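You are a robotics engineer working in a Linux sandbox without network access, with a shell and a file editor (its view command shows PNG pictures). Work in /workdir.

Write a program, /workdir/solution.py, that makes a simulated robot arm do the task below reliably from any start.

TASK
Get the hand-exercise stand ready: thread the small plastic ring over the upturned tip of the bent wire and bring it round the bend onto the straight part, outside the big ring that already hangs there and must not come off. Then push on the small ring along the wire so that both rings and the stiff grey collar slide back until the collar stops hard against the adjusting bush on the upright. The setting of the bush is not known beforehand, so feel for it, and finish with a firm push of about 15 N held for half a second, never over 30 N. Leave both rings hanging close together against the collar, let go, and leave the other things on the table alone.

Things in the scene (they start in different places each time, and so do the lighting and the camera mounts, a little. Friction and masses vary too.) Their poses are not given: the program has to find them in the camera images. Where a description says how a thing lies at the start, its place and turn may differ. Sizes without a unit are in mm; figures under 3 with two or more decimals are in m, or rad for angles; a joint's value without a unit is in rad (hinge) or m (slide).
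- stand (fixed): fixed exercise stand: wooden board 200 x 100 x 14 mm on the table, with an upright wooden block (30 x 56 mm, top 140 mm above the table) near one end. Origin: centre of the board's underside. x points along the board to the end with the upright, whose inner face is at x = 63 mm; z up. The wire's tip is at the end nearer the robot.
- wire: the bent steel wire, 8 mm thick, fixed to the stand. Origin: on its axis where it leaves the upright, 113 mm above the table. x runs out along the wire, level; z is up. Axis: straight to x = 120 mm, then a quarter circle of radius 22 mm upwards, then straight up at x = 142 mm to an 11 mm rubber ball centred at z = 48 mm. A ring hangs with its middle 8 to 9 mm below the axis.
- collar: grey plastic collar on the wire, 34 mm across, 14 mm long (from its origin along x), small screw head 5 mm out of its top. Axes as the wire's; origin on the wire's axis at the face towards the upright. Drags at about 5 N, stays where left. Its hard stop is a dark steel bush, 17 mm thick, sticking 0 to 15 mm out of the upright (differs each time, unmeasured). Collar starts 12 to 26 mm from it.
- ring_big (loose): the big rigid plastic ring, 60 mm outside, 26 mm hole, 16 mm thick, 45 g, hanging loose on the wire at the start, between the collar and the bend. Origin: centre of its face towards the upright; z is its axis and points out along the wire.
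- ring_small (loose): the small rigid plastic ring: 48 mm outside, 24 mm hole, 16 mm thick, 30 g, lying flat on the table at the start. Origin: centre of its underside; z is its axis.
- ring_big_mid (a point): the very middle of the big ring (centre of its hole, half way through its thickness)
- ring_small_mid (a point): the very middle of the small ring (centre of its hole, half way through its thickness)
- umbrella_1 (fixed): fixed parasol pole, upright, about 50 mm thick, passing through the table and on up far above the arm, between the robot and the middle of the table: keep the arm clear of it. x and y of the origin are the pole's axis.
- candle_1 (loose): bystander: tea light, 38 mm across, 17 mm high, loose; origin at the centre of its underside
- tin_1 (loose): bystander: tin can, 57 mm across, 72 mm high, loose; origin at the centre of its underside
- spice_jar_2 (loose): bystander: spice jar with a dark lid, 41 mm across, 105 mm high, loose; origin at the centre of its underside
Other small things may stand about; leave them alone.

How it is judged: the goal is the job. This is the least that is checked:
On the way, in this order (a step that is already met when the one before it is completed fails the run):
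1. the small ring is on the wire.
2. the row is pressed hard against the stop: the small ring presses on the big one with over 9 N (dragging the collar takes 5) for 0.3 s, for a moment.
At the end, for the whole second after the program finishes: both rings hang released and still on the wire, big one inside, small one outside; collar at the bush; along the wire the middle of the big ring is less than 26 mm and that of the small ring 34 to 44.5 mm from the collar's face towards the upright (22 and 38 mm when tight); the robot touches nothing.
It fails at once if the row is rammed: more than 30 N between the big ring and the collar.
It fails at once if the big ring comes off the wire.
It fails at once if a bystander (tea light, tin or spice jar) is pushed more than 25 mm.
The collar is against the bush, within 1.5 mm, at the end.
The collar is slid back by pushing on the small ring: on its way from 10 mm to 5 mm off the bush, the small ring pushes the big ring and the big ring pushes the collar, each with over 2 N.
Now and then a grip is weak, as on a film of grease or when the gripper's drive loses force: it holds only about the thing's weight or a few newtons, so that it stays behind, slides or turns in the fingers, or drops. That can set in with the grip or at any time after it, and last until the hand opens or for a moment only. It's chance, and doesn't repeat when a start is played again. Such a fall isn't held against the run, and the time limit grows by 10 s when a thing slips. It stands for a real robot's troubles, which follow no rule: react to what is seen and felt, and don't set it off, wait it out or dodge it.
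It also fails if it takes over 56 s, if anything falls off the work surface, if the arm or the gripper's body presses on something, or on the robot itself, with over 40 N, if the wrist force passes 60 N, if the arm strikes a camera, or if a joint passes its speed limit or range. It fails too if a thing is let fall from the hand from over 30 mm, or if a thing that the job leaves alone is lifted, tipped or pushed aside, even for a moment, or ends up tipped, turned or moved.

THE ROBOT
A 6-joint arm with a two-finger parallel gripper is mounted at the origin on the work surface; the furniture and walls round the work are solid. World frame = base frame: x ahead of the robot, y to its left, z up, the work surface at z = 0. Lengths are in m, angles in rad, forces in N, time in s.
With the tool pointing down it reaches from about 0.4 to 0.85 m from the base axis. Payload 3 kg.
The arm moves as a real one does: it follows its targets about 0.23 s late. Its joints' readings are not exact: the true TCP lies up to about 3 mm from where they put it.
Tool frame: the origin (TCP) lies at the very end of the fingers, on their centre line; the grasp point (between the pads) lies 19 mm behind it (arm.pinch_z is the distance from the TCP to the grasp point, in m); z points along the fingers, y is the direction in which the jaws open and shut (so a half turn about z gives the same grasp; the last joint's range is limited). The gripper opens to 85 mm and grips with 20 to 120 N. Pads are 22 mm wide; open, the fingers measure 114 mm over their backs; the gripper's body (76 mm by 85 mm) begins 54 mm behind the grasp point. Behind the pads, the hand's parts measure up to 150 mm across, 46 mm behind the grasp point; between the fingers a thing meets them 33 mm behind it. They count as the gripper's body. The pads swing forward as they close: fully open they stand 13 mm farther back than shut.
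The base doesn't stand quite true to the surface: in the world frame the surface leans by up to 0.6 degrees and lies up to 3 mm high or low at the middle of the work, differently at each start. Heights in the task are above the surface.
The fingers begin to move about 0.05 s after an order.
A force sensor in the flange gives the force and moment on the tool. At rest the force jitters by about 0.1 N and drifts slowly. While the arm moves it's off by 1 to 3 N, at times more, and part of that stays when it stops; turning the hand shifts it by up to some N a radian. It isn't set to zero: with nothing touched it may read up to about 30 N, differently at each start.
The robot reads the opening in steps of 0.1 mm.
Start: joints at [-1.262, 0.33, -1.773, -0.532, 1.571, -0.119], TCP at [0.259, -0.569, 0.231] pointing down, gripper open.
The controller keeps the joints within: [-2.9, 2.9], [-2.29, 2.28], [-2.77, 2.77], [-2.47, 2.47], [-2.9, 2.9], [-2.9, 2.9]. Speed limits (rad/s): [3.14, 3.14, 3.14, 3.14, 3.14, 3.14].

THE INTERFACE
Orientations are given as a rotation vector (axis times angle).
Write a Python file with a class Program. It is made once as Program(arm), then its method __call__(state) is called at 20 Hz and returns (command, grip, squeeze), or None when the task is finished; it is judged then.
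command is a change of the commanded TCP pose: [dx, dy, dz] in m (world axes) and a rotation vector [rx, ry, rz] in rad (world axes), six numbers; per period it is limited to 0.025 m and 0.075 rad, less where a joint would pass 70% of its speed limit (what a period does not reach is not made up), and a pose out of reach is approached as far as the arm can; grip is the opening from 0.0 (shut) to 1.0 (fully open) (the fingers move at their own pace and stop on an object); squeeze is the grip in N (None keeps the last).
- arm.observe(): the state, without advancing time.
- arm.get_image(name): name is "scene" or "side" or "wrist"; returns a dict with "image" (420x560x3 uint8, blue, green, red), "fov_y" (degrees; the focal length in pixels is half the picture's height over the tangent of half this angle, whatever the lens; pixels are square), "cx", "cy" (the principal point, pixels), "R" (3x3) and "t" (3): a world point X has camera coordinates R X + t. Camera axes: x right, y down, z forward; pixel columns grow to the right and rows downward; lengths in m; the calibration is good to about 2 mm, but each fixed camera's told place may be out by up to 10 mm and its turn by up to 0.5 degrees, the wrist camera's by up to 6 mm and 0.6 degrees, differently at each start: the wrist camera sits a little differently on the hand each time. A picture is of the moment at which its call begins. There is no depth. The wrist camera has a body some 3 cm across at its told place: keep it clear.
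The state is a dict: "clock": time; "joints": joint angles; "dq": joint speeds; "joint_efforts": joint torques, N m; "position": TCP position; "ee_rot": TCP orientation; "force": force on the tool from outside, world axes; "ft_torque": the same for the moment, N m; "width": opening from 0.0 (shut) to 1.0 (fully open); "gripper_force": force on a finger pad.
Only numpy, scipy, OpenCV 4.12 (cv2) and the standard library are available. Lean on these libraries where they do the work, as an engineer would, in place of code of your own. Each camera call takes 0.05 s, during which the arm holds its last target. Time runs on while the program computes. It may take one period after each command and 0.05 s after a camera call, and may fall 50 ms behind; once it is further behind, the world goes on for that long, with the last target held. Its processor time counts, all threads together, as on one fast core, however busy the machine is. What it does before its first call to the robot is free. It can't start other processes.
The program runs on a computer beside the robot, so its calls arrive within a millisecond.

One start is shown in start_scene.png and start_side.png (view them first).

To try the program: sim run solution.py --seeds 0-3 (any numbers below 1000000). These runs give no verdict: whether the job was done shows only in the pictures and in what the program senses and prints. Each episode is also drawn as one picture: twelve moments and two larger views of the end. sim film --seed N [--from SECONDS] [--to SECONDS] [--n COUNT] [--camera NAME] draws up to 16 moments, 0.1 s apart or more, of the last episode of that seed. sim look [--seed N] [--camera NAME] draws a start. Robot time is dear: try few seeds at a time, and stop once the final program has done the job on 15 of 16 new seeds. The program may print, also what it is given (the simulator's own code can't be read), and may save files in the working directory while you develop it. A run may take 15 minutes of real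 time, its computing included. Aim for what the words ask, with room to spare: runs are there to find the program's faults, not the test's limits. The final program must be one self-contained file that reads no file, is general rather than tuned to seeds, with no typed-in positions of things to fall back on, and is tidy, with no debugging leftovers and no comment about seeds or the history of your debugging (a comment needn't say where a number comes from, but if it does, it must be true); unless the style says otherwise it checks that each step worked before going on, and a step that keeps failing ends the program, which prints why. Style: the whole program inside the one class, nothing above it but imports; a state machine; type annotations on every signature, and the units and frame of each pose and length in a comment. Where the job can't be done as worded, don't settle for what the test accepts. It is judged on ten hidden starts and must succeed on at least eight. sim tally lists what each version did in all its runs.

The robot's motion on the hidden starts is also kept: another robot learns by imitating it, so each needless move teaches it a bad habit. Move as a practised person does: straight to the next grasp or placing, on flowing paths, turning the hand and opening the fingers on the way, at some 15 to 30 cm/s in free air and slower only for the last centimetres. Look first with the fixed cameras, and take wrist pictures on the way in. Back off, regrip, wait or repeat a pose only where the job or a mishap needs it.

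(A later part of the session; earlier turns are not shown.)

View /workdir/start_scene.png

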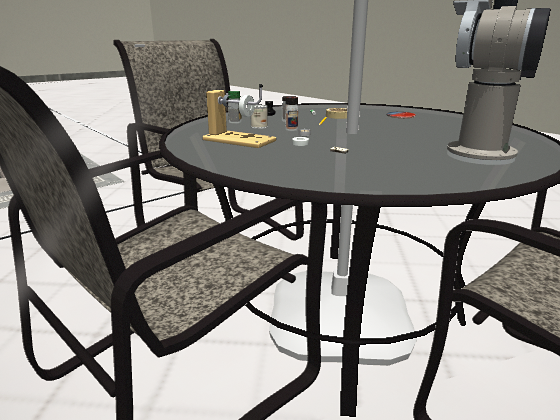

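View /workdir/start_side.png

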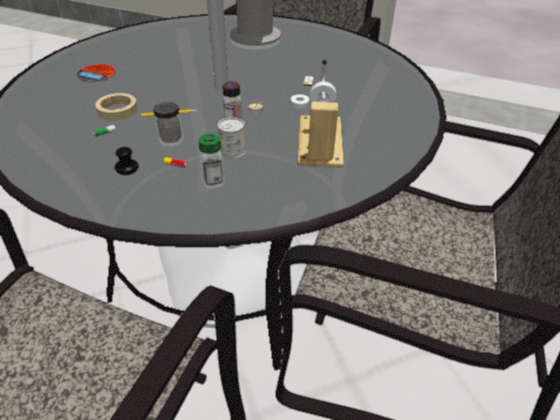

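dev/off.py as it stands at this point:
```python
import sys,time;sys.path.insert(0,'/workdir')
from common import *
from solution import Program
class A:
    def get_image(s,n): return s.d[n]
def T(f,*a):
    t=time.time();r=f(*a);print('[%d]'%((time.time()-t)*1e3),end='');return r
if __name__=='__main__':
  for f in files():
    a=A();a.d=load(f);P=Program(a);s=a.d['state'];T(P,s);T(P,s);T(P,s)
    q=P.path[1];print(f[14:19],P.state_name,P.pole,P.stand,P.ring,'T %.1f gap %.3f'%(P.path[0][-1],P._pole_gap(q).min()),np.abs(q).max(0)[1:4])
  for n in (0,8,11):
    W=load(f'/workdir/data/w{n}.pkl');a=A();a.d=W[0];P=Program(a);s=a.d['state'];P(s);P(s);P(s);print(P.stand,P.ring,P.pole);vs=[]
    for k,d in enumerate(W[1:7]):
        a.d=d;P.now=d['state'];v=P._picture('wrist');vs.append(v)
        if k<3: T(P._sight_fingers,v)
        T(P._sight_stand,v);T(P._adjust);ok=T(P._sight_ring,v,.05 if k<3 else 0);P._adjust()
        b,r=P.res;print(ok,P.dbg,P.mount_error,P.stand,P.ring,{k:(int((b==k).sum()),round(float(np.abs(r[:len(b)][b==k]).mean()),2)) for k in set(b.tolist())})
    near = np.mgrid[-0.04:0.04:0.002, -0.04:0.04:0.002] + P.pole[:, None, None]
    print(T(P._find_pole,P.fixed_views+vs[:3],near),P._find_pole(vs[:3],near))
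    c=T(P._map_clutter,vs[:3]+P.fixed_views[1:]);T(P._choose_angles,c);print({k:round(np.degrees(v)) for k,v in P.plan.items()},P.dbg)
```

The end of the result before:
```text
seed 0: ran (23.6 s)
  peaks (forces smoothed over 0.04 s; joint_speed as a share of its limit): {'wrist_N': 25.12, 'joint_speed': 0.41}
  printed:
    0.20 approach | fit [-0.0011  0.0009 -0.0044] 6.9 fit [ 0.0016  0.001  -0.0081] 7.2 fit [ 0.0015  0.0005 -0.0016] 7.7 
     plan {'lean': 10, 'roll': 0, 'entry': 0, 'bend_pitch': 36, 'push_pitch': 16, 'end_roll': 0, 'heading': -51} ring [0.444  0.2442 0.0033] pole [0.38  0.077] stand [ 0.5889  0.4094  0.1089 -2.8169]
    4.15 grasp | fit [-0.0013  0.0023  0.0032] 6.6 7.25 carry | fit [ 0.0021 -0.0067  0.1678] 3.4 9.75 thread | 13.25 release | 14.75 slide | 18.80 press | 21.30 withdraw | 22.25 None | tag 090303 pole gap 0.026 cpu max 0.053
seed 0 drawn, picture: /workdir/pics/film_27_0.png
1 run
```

```bash
cd /workdir/dev; cat > log.py <<'E'
from off import *
def trace(tag,t0,t1,step=1):
    D=load(f'/workdir/data/r_{tag}.pkl');P=Program(None);P.__dict__.update(D['end'])
    for l in D['L'][::step]:
        if t0<=l['clock']<=t1: print('%.2f %-8s'%(l['clock'],l['name']),(P._to_wire(l['position'])*1e3).round(1),((l['sent'][0]-l['position'])@P._wire_axes()*1e3).round(1),'F',((l['force']-l['zero'])@P._wire_axes()).round(1),'w %.1f g %.0f fx %.2f'%(l['width']*85,l['gripper_force'],l['fx']*1e3),(l['give']*1e3).round(1))
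def views(tag,out='a'):
    I=[]
    fs=sorted(glob.glob(f'/workdir/data/v_{tag}_*'));end=load(f'/workdir/data/r_{tag}.pkl')['end']
    for i,f in enumerate(fs):
        v,s,name,sn=load(f)
        if v['name']!='wrist': continue
        P=Program(None);P.__dict__.update(load(fs[i+1])[3] if i+1<len(fs) else end);im=v['image'].copy()
        a=np.linspace(0,6.28,24,endpoint=False)[:,None];pts=[P._project(v,P._from_wire(np.vstack([P.BOARD,P.BALL,P.UPRIGHT])))]
        if name in('approach','grasp','search'): pts.append(P._project(v,P.ring+[0,0,.008]+.0237*np.c_[np.cos(a),np.sin(a),0*a]))
        if name in('carry','thread'):
            x,z,l=P.held;n=np.array([np.sin(l),0,np.cos(l)]);u=np.array([np.cos(l),0,-np.sin(l)])
            pts.append(P._project(P._on_hand(v),[x,0,z]-.008*n+.0237*(np.cos(a)*u+np.sin(a)*[0,1,0])))
        for p in np.vstack(pts):
            if np.abs(p).max()<2000: cv2.circle(im,tuple(p.round().astype(int)),1,(0,0,255),-1)
        cv2.putText(im,'%s %.2f'%(name,s['clock']),(5,15),0,.5,(0,255,255));I.append(im)
    n=3 if len(I)<=12 else 4
    I+=[I[0]*0]*(-len(I)%n);cv2.imwrite(f'/workdir/pics/{out}.png',np.vstack([np.hstack(I[i:i+n]) for i in range(0,len(I),n)]))
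if __name__=='__main__':
    if len(sys.argv)==2: views(sys.argv[1])
    else: trace(sys.argv[1],*map(float,sys.argv[2:4]),int(sys.argv[4]) if len(sys.argv)>4 else 1)
E
python3 log.py 090303; python3 log.py 090303 6 18 3;python3 log.py 090303 18 22.5 1; cd ..; sim film --seed 0 --from 10.5 --to 17 --n 12 --camera wrist
```

View /workdir/pics/a.png

```text
6.15 grasp    [188.5 103.1 -19.4] [  1.1   3.1 -52.7] F [0.1 0.3 0.6] w 66.0 g 0 fx 185.48 [0. 0. 0.]
6.30 grasp    [188.6 103.1 -46.6] [  1.4   1.4 -46.7] F [1.6 0.9 0.3] w 66.0 g 0 fx 185.54 [0. 0. 0.]
6.45 grasp    [188.8 103.  -71. ] [  1.2   1.5 -35.5] F [0.6 0.3 0. ] w 66.0 g 0 fx 185.80 [0. 0. 0.]
6.60 grasp    [189.2 103.  -89.9] [  0.9   1.5 -24.1] F [0.8 1.6 0.1] w 66.0 g 0 fx 186.25 [0. 0. 0.]
6.75 grasp    [ 190.4  102.8 -103.1] [ -0.3   1.7 -11.6] F [0.5 0.7 0.5] w 66.0 g 0 fx 187.41 [0. 0. 0.]
6.90 grasp    [ 191.6  102.5 -110.8] [-1.5  2.  -3.9] F [0.8 0.7 1.7] w 66.0 g 0 fx 188.66 [0. 0. 0.]
7.05 grasp    [ 192.   103.6 -113.7] [-1.9  0.9 -1. ] F [0.8 1.2 0.2] w 66.0 g 0 fx 189.03 [0. 0. 0.]
7.20 grasp    [ 191.7  104.3 -114.2] [-1.6  0.2 -0.4] F [ 4.8  0.4 18.3] w 46.7 g 39 fx 188.76 [0. 0. 0.]
7.35 carry    [ 191.3  104.3 -114. ] [-1.7  0.2  6.1] F [ 1.  -0.4  5. ] w 46.5 g 40 fx 188.37 [0. 0. 0.]
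7.50 carry    [ 191.1  104.4 -113.4] [-2.7  0.2 25.7] F [-0.4  0.5 -0.2] w 46.5 g 41 fx 188.23 [0. 0. 0.]
7.65 carry    [ 190.6  104.4 -102.8] [-2.7  0.2 45.9] F [ 0.8  1.3 -1.4] w 46.5 g 41 fx 187.67 [0. 0. 0.]
7.80 carry    [189.3 104.5 -80.5] [-1.3 -0.6 58.5] F [ 0.2  0.8 -1.2] w 46.5 g 41 fx 186.38 [0. 0. 0.]
7.95 carry    [188.  104.5 -50.6] [  3.4 -19.3  62.7] F [ 1.   0.1 -0.4] w 46.5 g 41 fx 185.11 [0. 0. 0.]
8.10 carry    [187.9 100.8 -17.2] [ 10.9 -46.4  56.4] F [-0.1  1.7 -0.6] w 46.5 g 41 fx 184.92 [0. 0. 0.]
8.25 carry    [191.7  80.7  13.7] [ 15.7 -55.4  46.4] F [ 0.7  2.2 -0.4] w 46.5 g 41 fx 188.46 [0. 0. 0.]
8.40 carry    [198.5  52.6  39.4] [ 12.7 -43.2  32.5] F [1.2 0.9 0.3] w 46.5 g 41 fx 194.93 [0. 0. 0.]
8.55 carry    [205.1  28.   58.1] [  6.5 -26.3  19.8] F [ 1.9  0.7 -0.6] w 46.5 g 41 fx 200.63 [0. 0. 0.]
8.70 carry    [208.5  13.7  69.2] [  1.3 -15.5  11.6] F [2.6 1.  0.1] w 46.5 g 41 fx 203.02 [0. 0. 0.]
8.85 carry    [209.    5.9  75.4] [-2.4 -8.6  6.4] F [ 3.4  0.5 -1.4] w 46.5 g 41 fx 202.50 [0. 0. 0.]
9.00 carry    [207.    2.2  81.2] [-5.2 -5.1  1.1] F [ 4.7  1.5 -0.4] w 46.5 g 41 fx 198.24 [0. 0. 0.]
9.20 carry    [202.6   0.6  84.5] [-11.4  -3.8  -2.2] F [ 5.2  2.1 -0.9] w 46.5 g 41 fx 192.87 [0. 0. 0.]
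9.40 carry    [193.    0.2  85.1] [-22.8  -3.6  -4.4] F [ 6.6  2.2 -0.1] w 46.5 g 41 fx 182.51 [0. 0. 0.]
9.55 carry    [181.6  -0.   84.8] [-27.   -3.3  -6.4] F [ 6.6  2.  -0.8] w 46.5 g 41 fx 170.92 [0. 0. 0.]
9.75 thread   [161.3  -1.5  82.5] [-16.8   0.5  -9.4] F [ 6.7  3.4 -0.6] w 46.5 g 41 fx 150.55 [0. 0. 0.]
9.90 thread   [151.7  -2.1  78.8] [ -6.5   2.1 -14.9] F [6.2 2.3 0.7] w 46.5 g 41 fx 140.90 [0. 0. 0.]
10.05 thread   [148.2  -1.9  70.9] [ -3.    1.9 -13.1] F [ 6.2  1.8 -0.3] w 46.5 g 41 fx 137.41 [0. 0. 0.]
10.20 thread   [143.8  -2.   66.6] [  1.4   2.  -13.8] F [ 6.8  2.8 -0.7] w 46.5 g 41 fx 132.99 [0. 0. 0.]
10.35 thread   [144.4  -0.7  59.1] [  0.8   0.7 -11. ] F [ 6.7  3.4 -0.3] w 46.5 g 41 fx 133.57 [0. 0. 0.]
10.50 thread   [144.8  -0.1  53.2] [  0.4   0.1 -10.2] F [6.2 2.7 0.2] w 46.5 g 41 fx 133.96 [0. 0. 0.]
10.65 thread   [145.    0.1  47.8] [  0.2  -0.1 -10.5] F [5.8 3.5 0.4] w 46.5 g 41 fx 134.17 [0. 0. 0.]
10.80 thread   [145.1   0.2  42.4] [  0.1  -0.2 -11.7] F [ 6.5  3.1 -0. ] w 46.5 g 41 fx 134.26 [0. 0. 0.]
10.95 thread   [145.1   0.3  36.4] [  0.1  -0.3 -12.6] F [ 5.6  3.2 -0.7] w 46.5 g 41 fx 134.31 [0. 0. 0.]
11.10 thread   [145.1   0.3  29.7] [ -0.4  -0.3 -12.5] F [ 6.8  3.7 -0.6] w 46.5 g 41 fx 134.35 [0. 0. 0.]
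11.25 thread   [145.    0.4  23. ] [ -1.5  -0.6 -11.1] F [ 6.5  2.7 -0.1] w 46.5 g 41 fx 134.17 [0. 0. 0.]
11.40 thread   [143.6   1.5  16.5] [-1.3 -1.7 -7.6] F [ 6.1  3.1 -0.5] w 46.5 g 41 fx 132.77 [0. 0. 0.]
11.55 thread   [141.3   4.   11.5] [-0.4 -4.2 -5.5] F [ 6.1  2.3 -1. ] w 46.5 g 41 fx 130.34 [0. 0. 0.]
11.70 thread   [139.3   4.9   7.8] [-0.3 -5.2 -4.3] F [ 6.1  3.1 -0.9] w 46.5 g 41 fx 128.38 [0. 0. 0.]
11.85 thread   [137.6   5.    4.8] [-0.7 -5.2 -3.6] F [ 6.5  3.3 -1.2] w 46.5 g 41 fx 126.64 [0. 0. 0.]
12.00 thread   [135.5   4.9   2.2] [-1.1 -5.2 -3.1] F [ 6.1  3.5 -2.1] w 46.5 g 41 fx 124.75 [0. 0. 0.]
12.15 thread   [133.2   4.9   0.2] [-1.5 -5.2 -2.5] F [ 5.1  3.4 -2.2] w 46.5 g 41 fx 122.64 [0. 0. 0.]
12.30 thread   [130.6   4.9  -1.5] [-2.4 -5.4 -2.3] F [ 6.1  2.4 -2.7] w 46.5 g 41 fx 120.32 [0. 0. 0.]
12.45 thread   [127.6   4.8  -2.8] [-2.  -5.2 -2. ] F [ 6.3  2.6 -2.3] w 46.5 g 41 fx 117.63 [0. 0. 0.]
12.60 thread   [126.4   5.2  -5.3] [-1.  -5.2 -0. ] F [ 4.6  2.5 -2.5] w 46.5 g 41 fx 116.84 [0. 0. 0.]
12.75 thread   [126.6   5.8  -7.1] [-1.1 -5.8  1.8] F [ 5.5  1.9 -1.9] w 46.5 g 41 fx 117.34 [0. 0. 0.]
12.90 thread   [126.7   6.1  -7.3] [-1.2 -6.1  2. ] F [ 5.2  3.1 -3. ] w 46.5 g 41 fx 117.65 [0. 0. 0.]
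13.05 thread   [126.    3.9  -6.1] [-0.6 -3.9  0.8] F [ 4.7  3.4 -3.5] w 46.5 g 41 fx 117.11 [0. 0. 0.]
13.20 thread   [125.8   1.9  -5.3] [-0.3 -1.9  0. ] F [ 5.1  3.2 -3.3] w 46.5 g 41 fx 116.88 [0. 0. 0.]
13.35 release  [125.7   0.8  -4.9] [-0.4 -1.  -0.4] F [ 5.8  3.4 -3. ] w 52.3 g 0 fx 116.78 [0. 0. 0.]
13.50 release  [125.6   0.5  -4.8] [-1.  -2.3 -1.2] F [ 5.9  2.9 -3.4] w 60.0 g 0 fx 116.74 [0. 0. 0.]
13.65 release  [124.   -0.3  -6.3] [ 5.8 -1.9  0.2] F [ 6.2  3.4 -4.3] w 60.0 g 0 fx 114.88 [0. 0. 0.]
13.80 release  [124.1  -4.9  -5.5] [16.5  3.6  0.4] F [ 5.5  3.9 -2.4] w 60.0 g 0 fx 114.56 [0. 0. 0.]
13.95 release  [129.9  -6.1  -5. ] [19.8  6.   0.9] F [ 6.3  2.3 -2.1] w 60.0 g 0 fx 119.94 [0. 0. 0.]
14.10 release  [139.   -5.3  -3.9] [11.6  5.3 -0.2] F [ 5.4  2.7 -1.2] w 60.0 g 0 fx 128.70 [0. 0. 0.]
14.25 release  [145.2  -4.6  -3. ] [ 5.4  4.6 -1. ] F [ 5.2  2.8 -2. ] w 60.0 g 0 fx 134.72 [0. 0. 0.]
14.40 release  [148.6  -3.1  -3.5] [ 2.   3.1 -0.6] F [ 5.3  3.9 -2. ] w 60.0 g 0 fx 138.09 [0. 0. 0.]
14.55 release  [149.8  -1.2  -3.4] [ 0.8  1.2 -0.6] F [ 6.1  2.7 -2.2] w 46.9 g 0 fx 139.26 [0. 0. 0.]
14.70 release  [150.2  -0.2  -3.4] [ 0.4  0.2 -0.7] F [ 5.5  2.7 -2.5] w 27.2 g 0 fx 139.65 [0. 0. 0.]
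14.85 slide    [150.3   0.2  -3.4] [-7.3 -0.2 -0.6] F [0.  0.  0.1] w 27.0 g 0 fx 139.80 [0. 0. 0.]
15.00 slide    [150.1   1.   -4.7] [-14.5  -1.    0.7] F [ 1.1 -0.1 -0.7] w 27.0 g 0 fx 139.50 [0. 0. 0.]
15.15 slide    [141.8   0.5  -1.1] [-13.7  -0.5  -2.9] F [ 0.6 -0.1 -0.1] w 27.0 g 0 fx 131.26 [0. 0. 0.]
15.30 slide    [134.2   0.4  -1.9] [-13.6  -0.4  -2.1] F [ 0.2  0.5 -0.2] w 27.0 g 0 fx 123.64 [0. 0. 0.]
15.45 slide    [126.7   0.3  -2.8] [-13.6  -0.3  -1.2] F [-0.3 -0.8  0.4] w 27.0 g 0 fx 116.13 [0. 0. 0.]
15.60 slide    [119.1   0.3  -3.2] [-13.4  -0.3  -0.8] F [-0.2  0.1  0.1] w 27.0 g 0 fx 108.61 [0. 0. 0.]
15.75 slide    [111.7   0.3  -3.4] [-12.4  -0.3  -0.7] F [-0.2 -0.1  0. ] w 27.0 g 0 fx 101.12 [0. 0. 0.]
15.90 slide    [104.6   0.3  -3.5] [-10.9  -0.3  -1.2] F [0. 0. 0.] w 27.0 g 0 fx 94.09 [0. 0. 0.]
16.05 slide    [98.4  0.3 -3.8] [-9.4 -0.3 -1.3] F [0.6 0.5 0.3] w 27.0 g 0 fx 87.88 [0. 0. 0.]
16.20 slide    [93.   0.3 -4.2] [-8.1 -0.3 -1.2] F [0.2 0.8 0.1] w 27.0 g 0 fx 82.51 [0. 0. 0.]
16.35 slide    [88.6  0.2 -4.6] [-6.9 -0.2 -1.2] F [8.3 1.7 5.6] w 27.0 g 4 fx 78.03 [0. 0. 0.]
16.50 slide    [84.6  0.3 -4.7] [-5.3 -0.3 -1.2] F [6.5 1.3 5.3] w 27.0 g 4 fx 74.04 [0. 0. 0.]
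16.65 slide    [81.5  0.3 -5. ] [-4.  -0.3 -1. ] F [7.  0.9 5.4] w 27.0 g 4 fx 70.95 [0. 0. 0.]
16.80 slide    [79.1  0.4 -5.2] [-2.9 -0.4 -0.8] F [6.5 1.4 4.9] w 27.0 g 3 fx 68.60 [0. 0. 0.]
16.95 slide    [77.4  0.4 -5.2] [-2.2 -0.4 -0.8] F [6.9 2.2 5.1] w 27.0 g 3 fx 66.84 [0. 0. 0.]
17.10 slide    [76.1  0.3 -5.3] [-1.8 -0.3 -0.7] F [6.2 1.8 5.6] w 27.0 g 3 fx 65.60 [0. 0. 0.]
17.25 slide    [75.1  0.4 -5.3] [-1.7 -0.4 -0.7] F [7.2 1.7 4.9] w 27.0 g 3 fx 64.55 [0. 0. 0.]
17.40 slide    [74.1  0.4 -5.3] [-1.6 -0.4 -0.7] F [7.1 2.5 4.9] w 27.0 g 3 fx 63.60 [0. 0. 0.]
17.55 slide    [73.2  0.4 -5.3] [-1.6 -0.4 -0.7] F [7.1 2.6 4.1] w 27.0 g 3 fx 62.69 [0. 0. 0.]
17.70 slide    [72.3  0.4 -5.3] [-1.6 -0.4 -0.7] F [7.3 1.8 4.3] w 27.0 g 3 fx 61.78 [0. 0. 0.]
17.85 slide    [71.4  0.4 -5.3] [-1.6 -0.4 -0.7] F [6.9 1.1 4.3] w 27.0 g 3 fx 60.88 [0. 0. 0.]
18.00 slide    [70.5  0.4 -5.3] [-1.6 -0.4 -0.7] F [6.4 1.7 5.5] w 27.0 g 3 fx 59.98 [0. 0. 0.]
18.00 slide    [70.5  0.4 -5.3] [-1.6 -0.4 -0.7] F [6.4 1.7 5.5] w 27.0 g 3 fx 59.98 [0. 0. 0.]
18.05 slide    [70.2  0.4 -5.3] [-1.6 -0.4 -0.7] F [6.1 2.  5.5] w 27.0 g 3 fx 59.68 [0. 0. 0.]
18.10 slide    [69.9  0.4 -5.3] [-1.6 -0.4 -0.7] F [6.3 2.1 5.4] w 27.0 g 3 fx 59.37 [0. 0. 0.]
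18.15 slide    [69.6  0.4 -5.3] [-1.6 -0.4 -0.7] F [6.1 2.  5.2] w 27.0 g 3 fx 59.07 [0. 0. 0.]
18.20 slide    [69.3  0.4 -5.3] [-1.6 -0.4 -0.7] F [6.7 2.1 4.6] w 27.0 g 3 fx 58.77 [0. 0. 0.]
18.25 slide    [69.   0.4 -5.3] [-1.6 -0.4 -0.7] F [7.2 2.2 5. ] w 27.0 g 3 fx 58.47 [0. 0. 0.]
18.30 slide    [68.7  0.4 -5.3] [-1.6 -0.4 -0.7] F [6.1 2.7 5.1] w 27.0 g 3 fx 58.17 [0. 0. 0.]
18.35 slide    [68.4  0.4 -5.3] [-1.6 -0.4 -0.7] F [6.7 2.7 4.6] w 27.0 g 3 fx 57.87 [0. 0. 0.]
18.40 slide    [68.1  0.4 -5.3] [-1.6 -0.4 -0.7] F [6.5 2.7 4.9] w 27.0 g 3 fx 57.58 [0. 0. 0.]
18.45 slide    [67.8  0.4 -5.3] [-1.6 -0.4 -0.7] F [7.  2.6 5.3] w 27.0 g 3 fx 57.28 [0. 0. 0.]
18.50 slide    [67.5  0.4 -5.3] [-1.6 -0.4 -0.7] F [6.8 2.7 5.6] w 27.0 g 3 fx 56.97 [0. 0. 0.]
18.55 slide    [67.2  0.4 -5.3] [-1.6 -0.4 -0.7] F [6.5 2.2 5.6] w 27.0 g 3 fx 56.68 [0. 0. 0.]
18.60 slide    [66.9  0.4 -5.3] [-1.6 -0.4 -0.7] F [6.8 2.3 5.5] w 27.0 g 3 fx 56.37 [0. 0. 0.]
18.65 slide    [66.6  0.4 -5.3] [-1.6 -0.4 -0.7] F [6.6 1.8 4.8] w 27.0 g 3 fx 56.08 [0. 0. 0.]
18.70 slide    [66.3  0.4 -5.3] [-1.6 -0.4 -0.7] F [6.6 2.2 4.8] w 27.0 g 3 fx 55.78 [0. 0. 0.]
18.75 slide    [66.   0.4 -5.3] [-1.6 -0.4 -0.7] F [7.6 2.1 5. ] w 27.0 g 4 fx 55.47 [0. 0. 0.]
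18.80 press    [65.8  0.4 -5.4] [ 0.  -0.4 -0.6] F [13.4  2.8  7.8] w 27.0 g 7 fx 55.28 [0. 0. 0.]
18.85 press    [65.7  0.4 -5.5] [ 0.2 -0.4 -0.6] F [18.7  4.4 11. ] w 27.0 g 9 fx 55.13 [0. 0. 0.]
18.90 press    [65.6  0.4 -5.5] [ 0.4 -0.4 -0.5] F [20.9  5.2 12.5] w 27.0 g 11 fx 55.05 [0. 0. 0.]
18.95 press    [65.6  0.4 -5.5] [ 0.4 -0.4 -0.5] F [20.7  5.2 12.5] w 27.0 g 10 fx 55.04 [0. 0. 0.]
19.00 press    [65.6  0.4 -5.5] [ 0.5 -0.4 -0.5] F [21.   5.5 12.7] w 27.0 g 10 fx 55.05 [0. 0. 0.]
19.05 press    [65.6  0.4 -5.5] [ 0.5 -0.4 -0.5] F [20.6  5.4 12.7] w 27.0 g 10 fx 55.05 [0. 0. 0.]
19.10 press    [65.6  0.4 -5.5] [ 0.6 -0.4 -0.5] F [20.6  5.3 12.6] w 27.0 g 10 fx 55.05 [0. 0. 0.]
19.15 press    [65.6  0.4 -5.5] [ 0.6 -0.4 -0.5] F [20.5  5.3 12.6] w 27.0 g 10 fx 55.05 [0. 0. 0.]
19.20 press    [65.6  0.4 -5.5] [ 0.7 -0.4 -0.5] F [20.6  5.5 12.6] w 27.0 g 10 fx 55.05 [0. 0. 0.]
19.25 press    [65.6  0.4 -5.5] [ 0.8 -0.4 -0.5] F [20.7  5.2 12.7] w 27.0 g 10 fx 55.04 [0. 0. 0.]
19.30 press    [65.6  0.4 -5.5] [ 0.8 -0.4 -0.5] F [20.9  5.2 12.7] w 27.0 g 10 fx 55.04 [0. 0. 0.]
19.35 press    [65.6  0.4 -5.5] [ 0.9 -0.4 -0.5] F [20.8  5.2 12.6] w 27.0 g 10 fx 55.05 [0. 0. 0.]
19.40 press    [65.6  0.4 -5.5] [ 0.9 -0.4 -0.5] F [21.   5.4 12.6] w 27.0 g 10 fx 55.05 [0. 0. 0.]
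19.45 press    [65.6  0.4 -5.5] [ 1.  -0.4 -0.5] F [20.9  5.2 12.8] w 27.0 g 10 fx 55.05 [0. 0. 0.]
19.50 press    [65.6  0.4 -5.5] [ 1.1 -0.4 -0.5] F [20.9  5.2 12.6] w 27.0 g 10 fx 55.05 [0. 0. 0.]
19.55 press    [65.6  0.4 -5.5] [ 1.1 -0.4 -0.5] F [20.9  5.3 12.4] w 27.0 g 10 fx 55.05 [0. 0. 0.]
19.60 press    [65.6  0.4 -5.5] [ 1.2 -0.4 -0.5] F [20.6  5.2 12.7] w 27.0 g 10 fx 55.05 [0. 0. 0.]
19.65 press    [65.6  0.4 -5.5] [ 1.2 -0.4 -0.5] F [20.8  5.3 12.6] w 27.0 g 10 fx 55.05 [0. 0. 0.]
19.70 press    [65.6  0.4 -5.5] [ 1.3 -0.4 -0.5] F [20.6  5.2 12.3] w 27.0 g 10 fx 55.05 [0. 0. 0.]
19.75 press    [65.6  0.4 -5.5] [ 1.3 -0.4 -0.5] F [20.8  5.3 12.5] w 27.0 g 10 fx 55.05 [0. 0. 0.]
19.80 press    [65.6  0.4 -5.5] [ 1.4 -0.4 -0.5] F [20.5  4.9 12.7] w 27.0 g 10 fx 55.05 [0. 0. 0.]
19.85 press    [65.6  0.4 -5.5] [ 1.5 -0.4 -0.5] F [20.8  5.2 12.6] w 27.0 g 10 fx 55.05 [0. 0. 0.]
19.90 press    [65.6  0.4 -5.5] [ 1.5 -0.4 -0.5] F [20.9  5.  12.6] w 27.0 g 10 fx 55.05 [0. 0. 0.]
19.95 press    [65.6  0.4 -5.5] [ 1.6 -0.4 -0.5] F [20.9  5.2 12.8] w 27.0 g 10 fx 55.05 [0. 0. 0.]
20.00 press    [65.6  0.4 -5.5] [ 1.6 -0.4 -0.5] F [20.7  5.2 12.7] w 27.0 g 10 fx 55.04 [0. 0. 0.]
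20.05 press    [65.6  0.4 -5.5] [ 1.7 -0.4 -0.5] F [20.9  5.2 12.5] w 27.0 g 10 fx 55.05 [0. 0. 0.]
20.10 press    [65.6  0.4 -5.5] [ 1.8 -0.4 -0.5] F [20.9  5.1 12.8] w 27.0 g 10 fx 55.05 [0. 0. 0.]
20.15 press    [65.6  0.4 -5.5] [ 1.8 -0.4 -0.5] F [20.6  5.4 12.8] w 27.0 g 10 fx 55.05 [0. 0. 0.]
20.20 press    [65.6  0.4 -5.5] [ 1.9 -0.4 -0.5] F [20.6  5.4 12.8] w 27.0 g 10 fx 55.05 [0. 0. 0.]
20.25 press    [65.6  0.4 -5.5] [ 1.9 -0.4 -0.5] F [20.7  5.1 12.7] w 27.0 g 10 fx 55.05 [0. 0. 0.]
20.30 press    [65.6  0.4 -5.5] [ 2.  -0.4 -0.5] F [20.8  5.2 12.9] w 27.0 g 10 fx 55.05 [0. 0. 0.]
20.35 press    [65.6  0.4 -5.5] [ 2.  -0.4 -0.5] F [20.6  5.1 12.7] w 27.0 g 10 fx 55.05 [0. 0. 0.]
20.40 press    [65.6  0.4 -5.5] [ 2.1 -0.4 -0.5] F [20.9  5.2 12.6] w 27.0 g 10 fx 55.05 [0. 0. 0.]
20.45 press    [65.6  0.4 -5.5] [ 2.1 -0.4 -0.5] F [20.6  5.2 12.7] w 27.0 g 10 fx 55.05 [0. 0. 0.]
20.50 press    [65.6  0.4 -5.5] [ 2.2 -0.4 -0.5] F [20.4  5.3 12.6] w 27.0 g 10 fx 55.05 [0. 0. 0.]
20.55 press    [65.6  0.4 -5.5] [ 2.3 -0.4 -0.5] F [20.8  5.2 12.5] w 27.0 g 10 fx 55.05 [0. 0. 0.]
20.60 press    [65.6  0.4 -5.5] [ 2.3 -0.4 -0.5] F [20.5  5.3 12.7] w 27.0 g 10 fx 55.05 [0. 0. 0.]
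20.65 press    [65.6  0.4 -5.5] [ 2.4 -0.4 -0.5] F [20.6  5.1 12.7] w 27.0 g 10 fx 55.04 [0. 0. 0.]
20.70 press    [65.6  0.4 -5.5] [ 2.4 -0.4 -0.5] F [20.6  5.1 12.6] w 27.0 g 10 fx 55.05 [0. 0. 0.]
20.75 press    [65.6  0.4 -5.5] [ 2.5 -0.4 -0.5] F [20.5  5.3 12.8] w 27.0 g 10 fx 55.05 [0. 0. 0.]
20.80 press    [65.6  0.4 -5.5] [ 2.5 -0.4 -0.5] F [20.5  5.3 12.6] w 27.0 g 10 fx 55.05 [0. 0. 0.]
20.85 press    [65.6  0.4 -5.5] [ 2.6 -0.4 -0.5] F [20.8  5.3 12.8] w 27.0 g 10 fx 55.05 [0. 0. 0.]
20.90 press    [65.6  0.4 -5.5] [ 2.6 -0.4 -0.5] F [20.5  5.2 12.6] w 27.0 g 10 fx 55.05 [0. 0. 0.]
20.95 press    [65.6  0.4 -5.5] [ 2.7 -0.4 -0.5] F [20.5  5.  12.7] w 27.0 g 10 fx 55.05 [0. 0. 0.]
21.00 press    [65.6  0.4 -5.5] [ 2.8 -0.4 -0.5] F [20.8  5.2 12.7] w 27.0 g 10 fx 55.04 [0. 0. 0.]
21.05 press    [65.6  0.4 -5.5] [ 2.8 -0.4 -0.5] F [20.7  5.2 12.7] w 27.0 g 10 fx 55.05 [0. 0. 0.]
21.10 press    [65.6  0.4 -5.5] [ 2.9 -0.4 -0.5] F [20.8  5.  12.8] w 27.0 g 10 fx 55.05 [0. 0. 0.]
21.15 press    [65.6  0.4 -5.5] [ 2.9 -0.4 -0.5] F [20.5  5.  12.5] w 27.0 g 10 fx 55.05 [0. 0. 0.]
21.20 press    [65.6  0.4 -5.5] [ 3.  -0.4 -0.5] F [20.6  5.  12.6] w 27.0 g 10 fx 55.05 [0. 0. 0.]
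21.25 press    [65.6  0.4 -5.5] [ 3.  -0.4 -0.5] F [20.7  5.2 12.4] w 27.0 g 10 fx 55.05 [0. 0. 0.]
21.30 withdraw [65.7  0.4 -5.6] [ 3.7 -0.4 -0.4] F [14.8  2.6 13. ] w 27.0 g 7 fx 55.18 [0. 0. 0.]
21.35 withdraw [65.8  0.4 -5.7] [ 5.5 -0.4 -0.1] F [13.4  2.5 12.8] w 27.0 g 7 fx 55.23 [0. 0. 0.]
21.40 withdraw [65.9  0.4 -5.8] [ 7.5 -0.4  0.8] F [8.8 1.  8.9] w 27.0 g 5 fx 55.34 [0. 0. 0.]
21.45 withdraw [66.3  0.5 -6.2] [ 9.1 -0.5  2.7] F [ 0.9 -0.5  0.3] w 27.0 g 1 fx 55.74 [0. 0. 0.]
21.50 withdraw [67.4  0.7 -7.2] [ 9.9 -0.8  6.2] F [-1.3 -0.2  0.1] w 27.0 g 0 fx 56.81 [0. 0. 0.]
21.55 withdraw [69.2  1.1 -8.6] [ 9.7 -1.2 11.1] F [-0.8 -0.5 -0.9] w 27.0 g 0 fx 58.64 [0. 0. 0.]
21.60 withdraw [71.   1.5 -8.5] [ 9.3 -1.5 15.9] F [-1.3  0.3 -0.4] w 27.0 g 0 fx 60.46 [0. 0. 0.]
21.65 withdraw [72.7  1.8 -7. ] [ 9.1 -1.9 20.4] F [-1.1 -0.8 -0.4] w 27.0 g 0 fx 62.11 [0. 0. 0.]
21.70 withdraw [74.2  2.1 -4.5] [ 9.4 -2.3 24.7] F [-0.3  0.3 -0.8] w 27.0 g 0 fx 63.61 [0. 0. 0.]
21.75 withdraw [75.2  2.3 -0.3] [10.5 -2.5 28. ] F [-1.7 -1.4 -1. ] w 27.0 g 0 fx 64.63 [0. 0. 0.]
21.80 withdraw [75.9  2.5  5.2] [12.  -2.6 30.1] F [-1.1  0.   0.3] w 27.0 g 0 fx 65.36 [0. 0. 0.]
21.85 withdraw [77.5  2.8 10. ] [12.3 -2.9 31.5] F [-1.8  0.7  0.1] w 27.0 g 0 fx 66.95 [0. 0. 0.]
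21.90 withdraw [79.1  3.2 15.3] [12.1 -3.2 30.8] F [-0.8 -0.1 -0.4] w 27.0 g 0 fx 68.63 [0. 0. 0.]
21.95 withdraw [80.9  3.1 21.4] [11.5 -3.1 27.9] F [-0.7 -0.4 -1.1] w 27.0 g 0 fx 70.34 [0. 0. 0.]
22.00 withdraw [82.6  3.  27.7] [10.3 -3.  23.3] F [-0.6 -0.1  0.1] w 27.0 g 0 fx 72.13 [0. 0. 0.]
22.05 withdraw [84.4  2.9 33.7] [ 8.8 -2.9 17.9] F [-0.2 -0.1  0.5] w 27.0 g 0 fx 73.87 [0. 0. 0.]
22.10 withdraw [86.   2.8 39. ] [ 7.2 -2.8 12.6] F [-0.3  0.6  0.5] w 27.0 g 0 fx 75.48 [0. 0. 0.]
22.15 withdraw [87.5  2.7 43.3] [ 5.7 -2.7  8.3] F [-0.8 -0.1 -0.1] w 27.0 g 0 fx 76.97 [0. 0. 0.]
22.20 withdraw [88.9  2.3 46.3] [ 4.2 -2.3  5.3] F [-0.6 -0.4 -0.7] w 27.0 g 0 fx 78.41 [0. 0. 0.]
22.25 None     [90.1  1.9 48.4] [ 3.1 -1.9  3.2] F [ 0.2 -0.1 -0.2] w 27.0 g 0 fx 79.59 [0. 0. 0.]
picture: /workdir/pics/part_1_0.png
```

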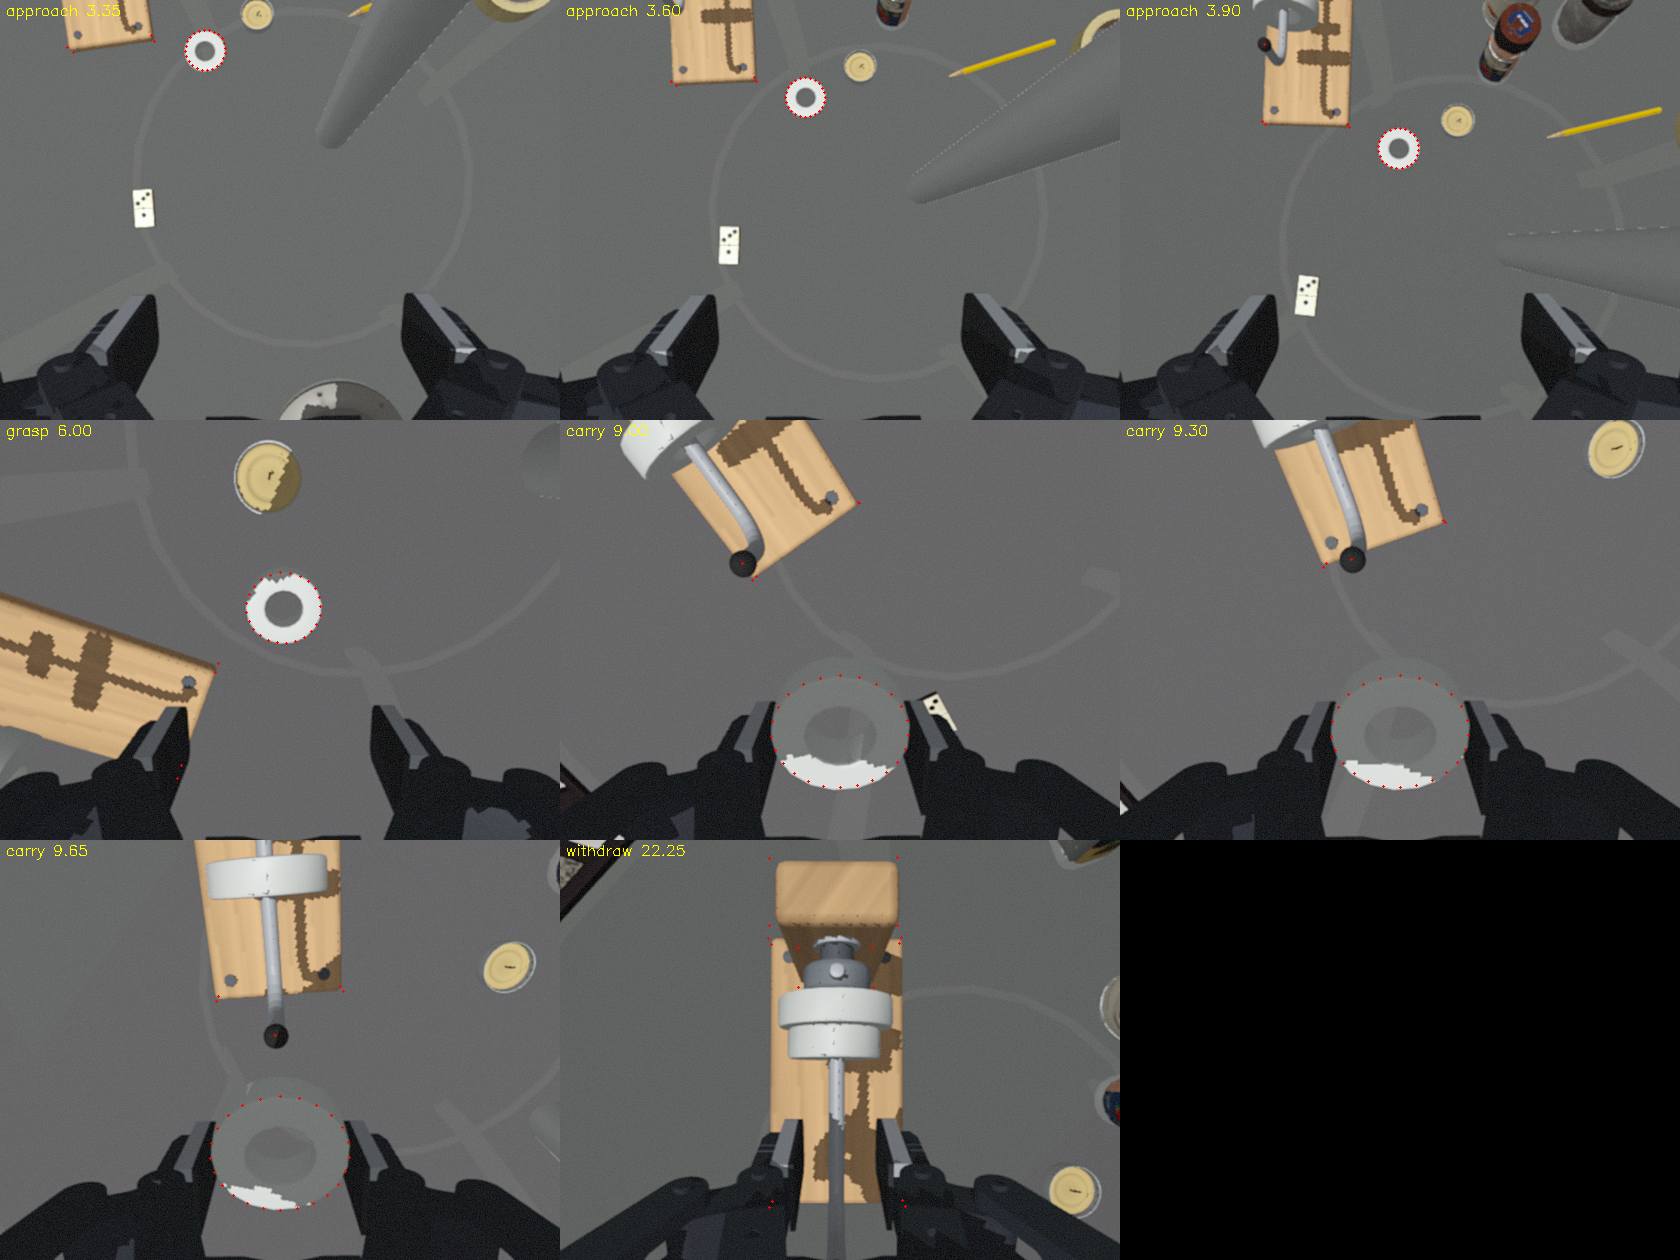

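```bash
cd /workdir/dev; cat > jt.py <<'E'
from off import *
def joints(tag,t0,t1):
    D=load(f'/workdir/data/r_{tag}.pkl');P=Program(None);L=D['L']
    t=np.array([l['clock'] for l in L]);q=np.array([l['joints'] for l in L]);c=np.array([P._inverse(*l['sent']) for l in L])
    tt=np.arange(0,t[-1],.005);u=c[np.searchsorted(t,tt+1e-6)-1];y=u.copy()
    for k in range(1,len(tt)): y[k]=y[k-1]+(u[max(k-22,0)]-y[k-1])*(1-np.exp(-.005/.145))
    m=np.array([np.interp(t,tt,j) for j in y.T]).T
    im=np.full((1200,1700,3),255,np.uint8);k=(t>t0)&(t<t1);X=(t[k]-t0)/(t1-t0)*1700
    for j in range(6):
        y0=100+200*j;cv2.line(im,(0,y0),(1700,y0),(0,0,0))
        for s in range(int(t0)+1,int(t1)+1): x=int((s-t0)/(t1-t0)*1700);cv2.line(im,(x,0),(x,1200),(220,220,220));cv2.putText(im,str(s),(x,12),0,.5,(0,0,0))
        for d,col in (((m-q)[k,j]*5000,(0,0,255)),(np.gradient(m[:,j],t)[k]*300,(255,0,0)),(np.gradient(q[:,j],t)[k]*300,(0,160,0))):
            cv2.polylines(im,[np.c_[X,y0-np.clip(d,-99,99)].astype(np.int32)],False,col)
    cv2.imwrite('/workdir/pics/a.png',im)
if __name__=='__main__': joints(sys.argv[1],float(sys.argv[2]),float(sys.argv[3]))
E
python3 jt.py 090303 5 22.3
```

View /workdir/pics/a.png

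View /workdir/pics/part_1_0.png

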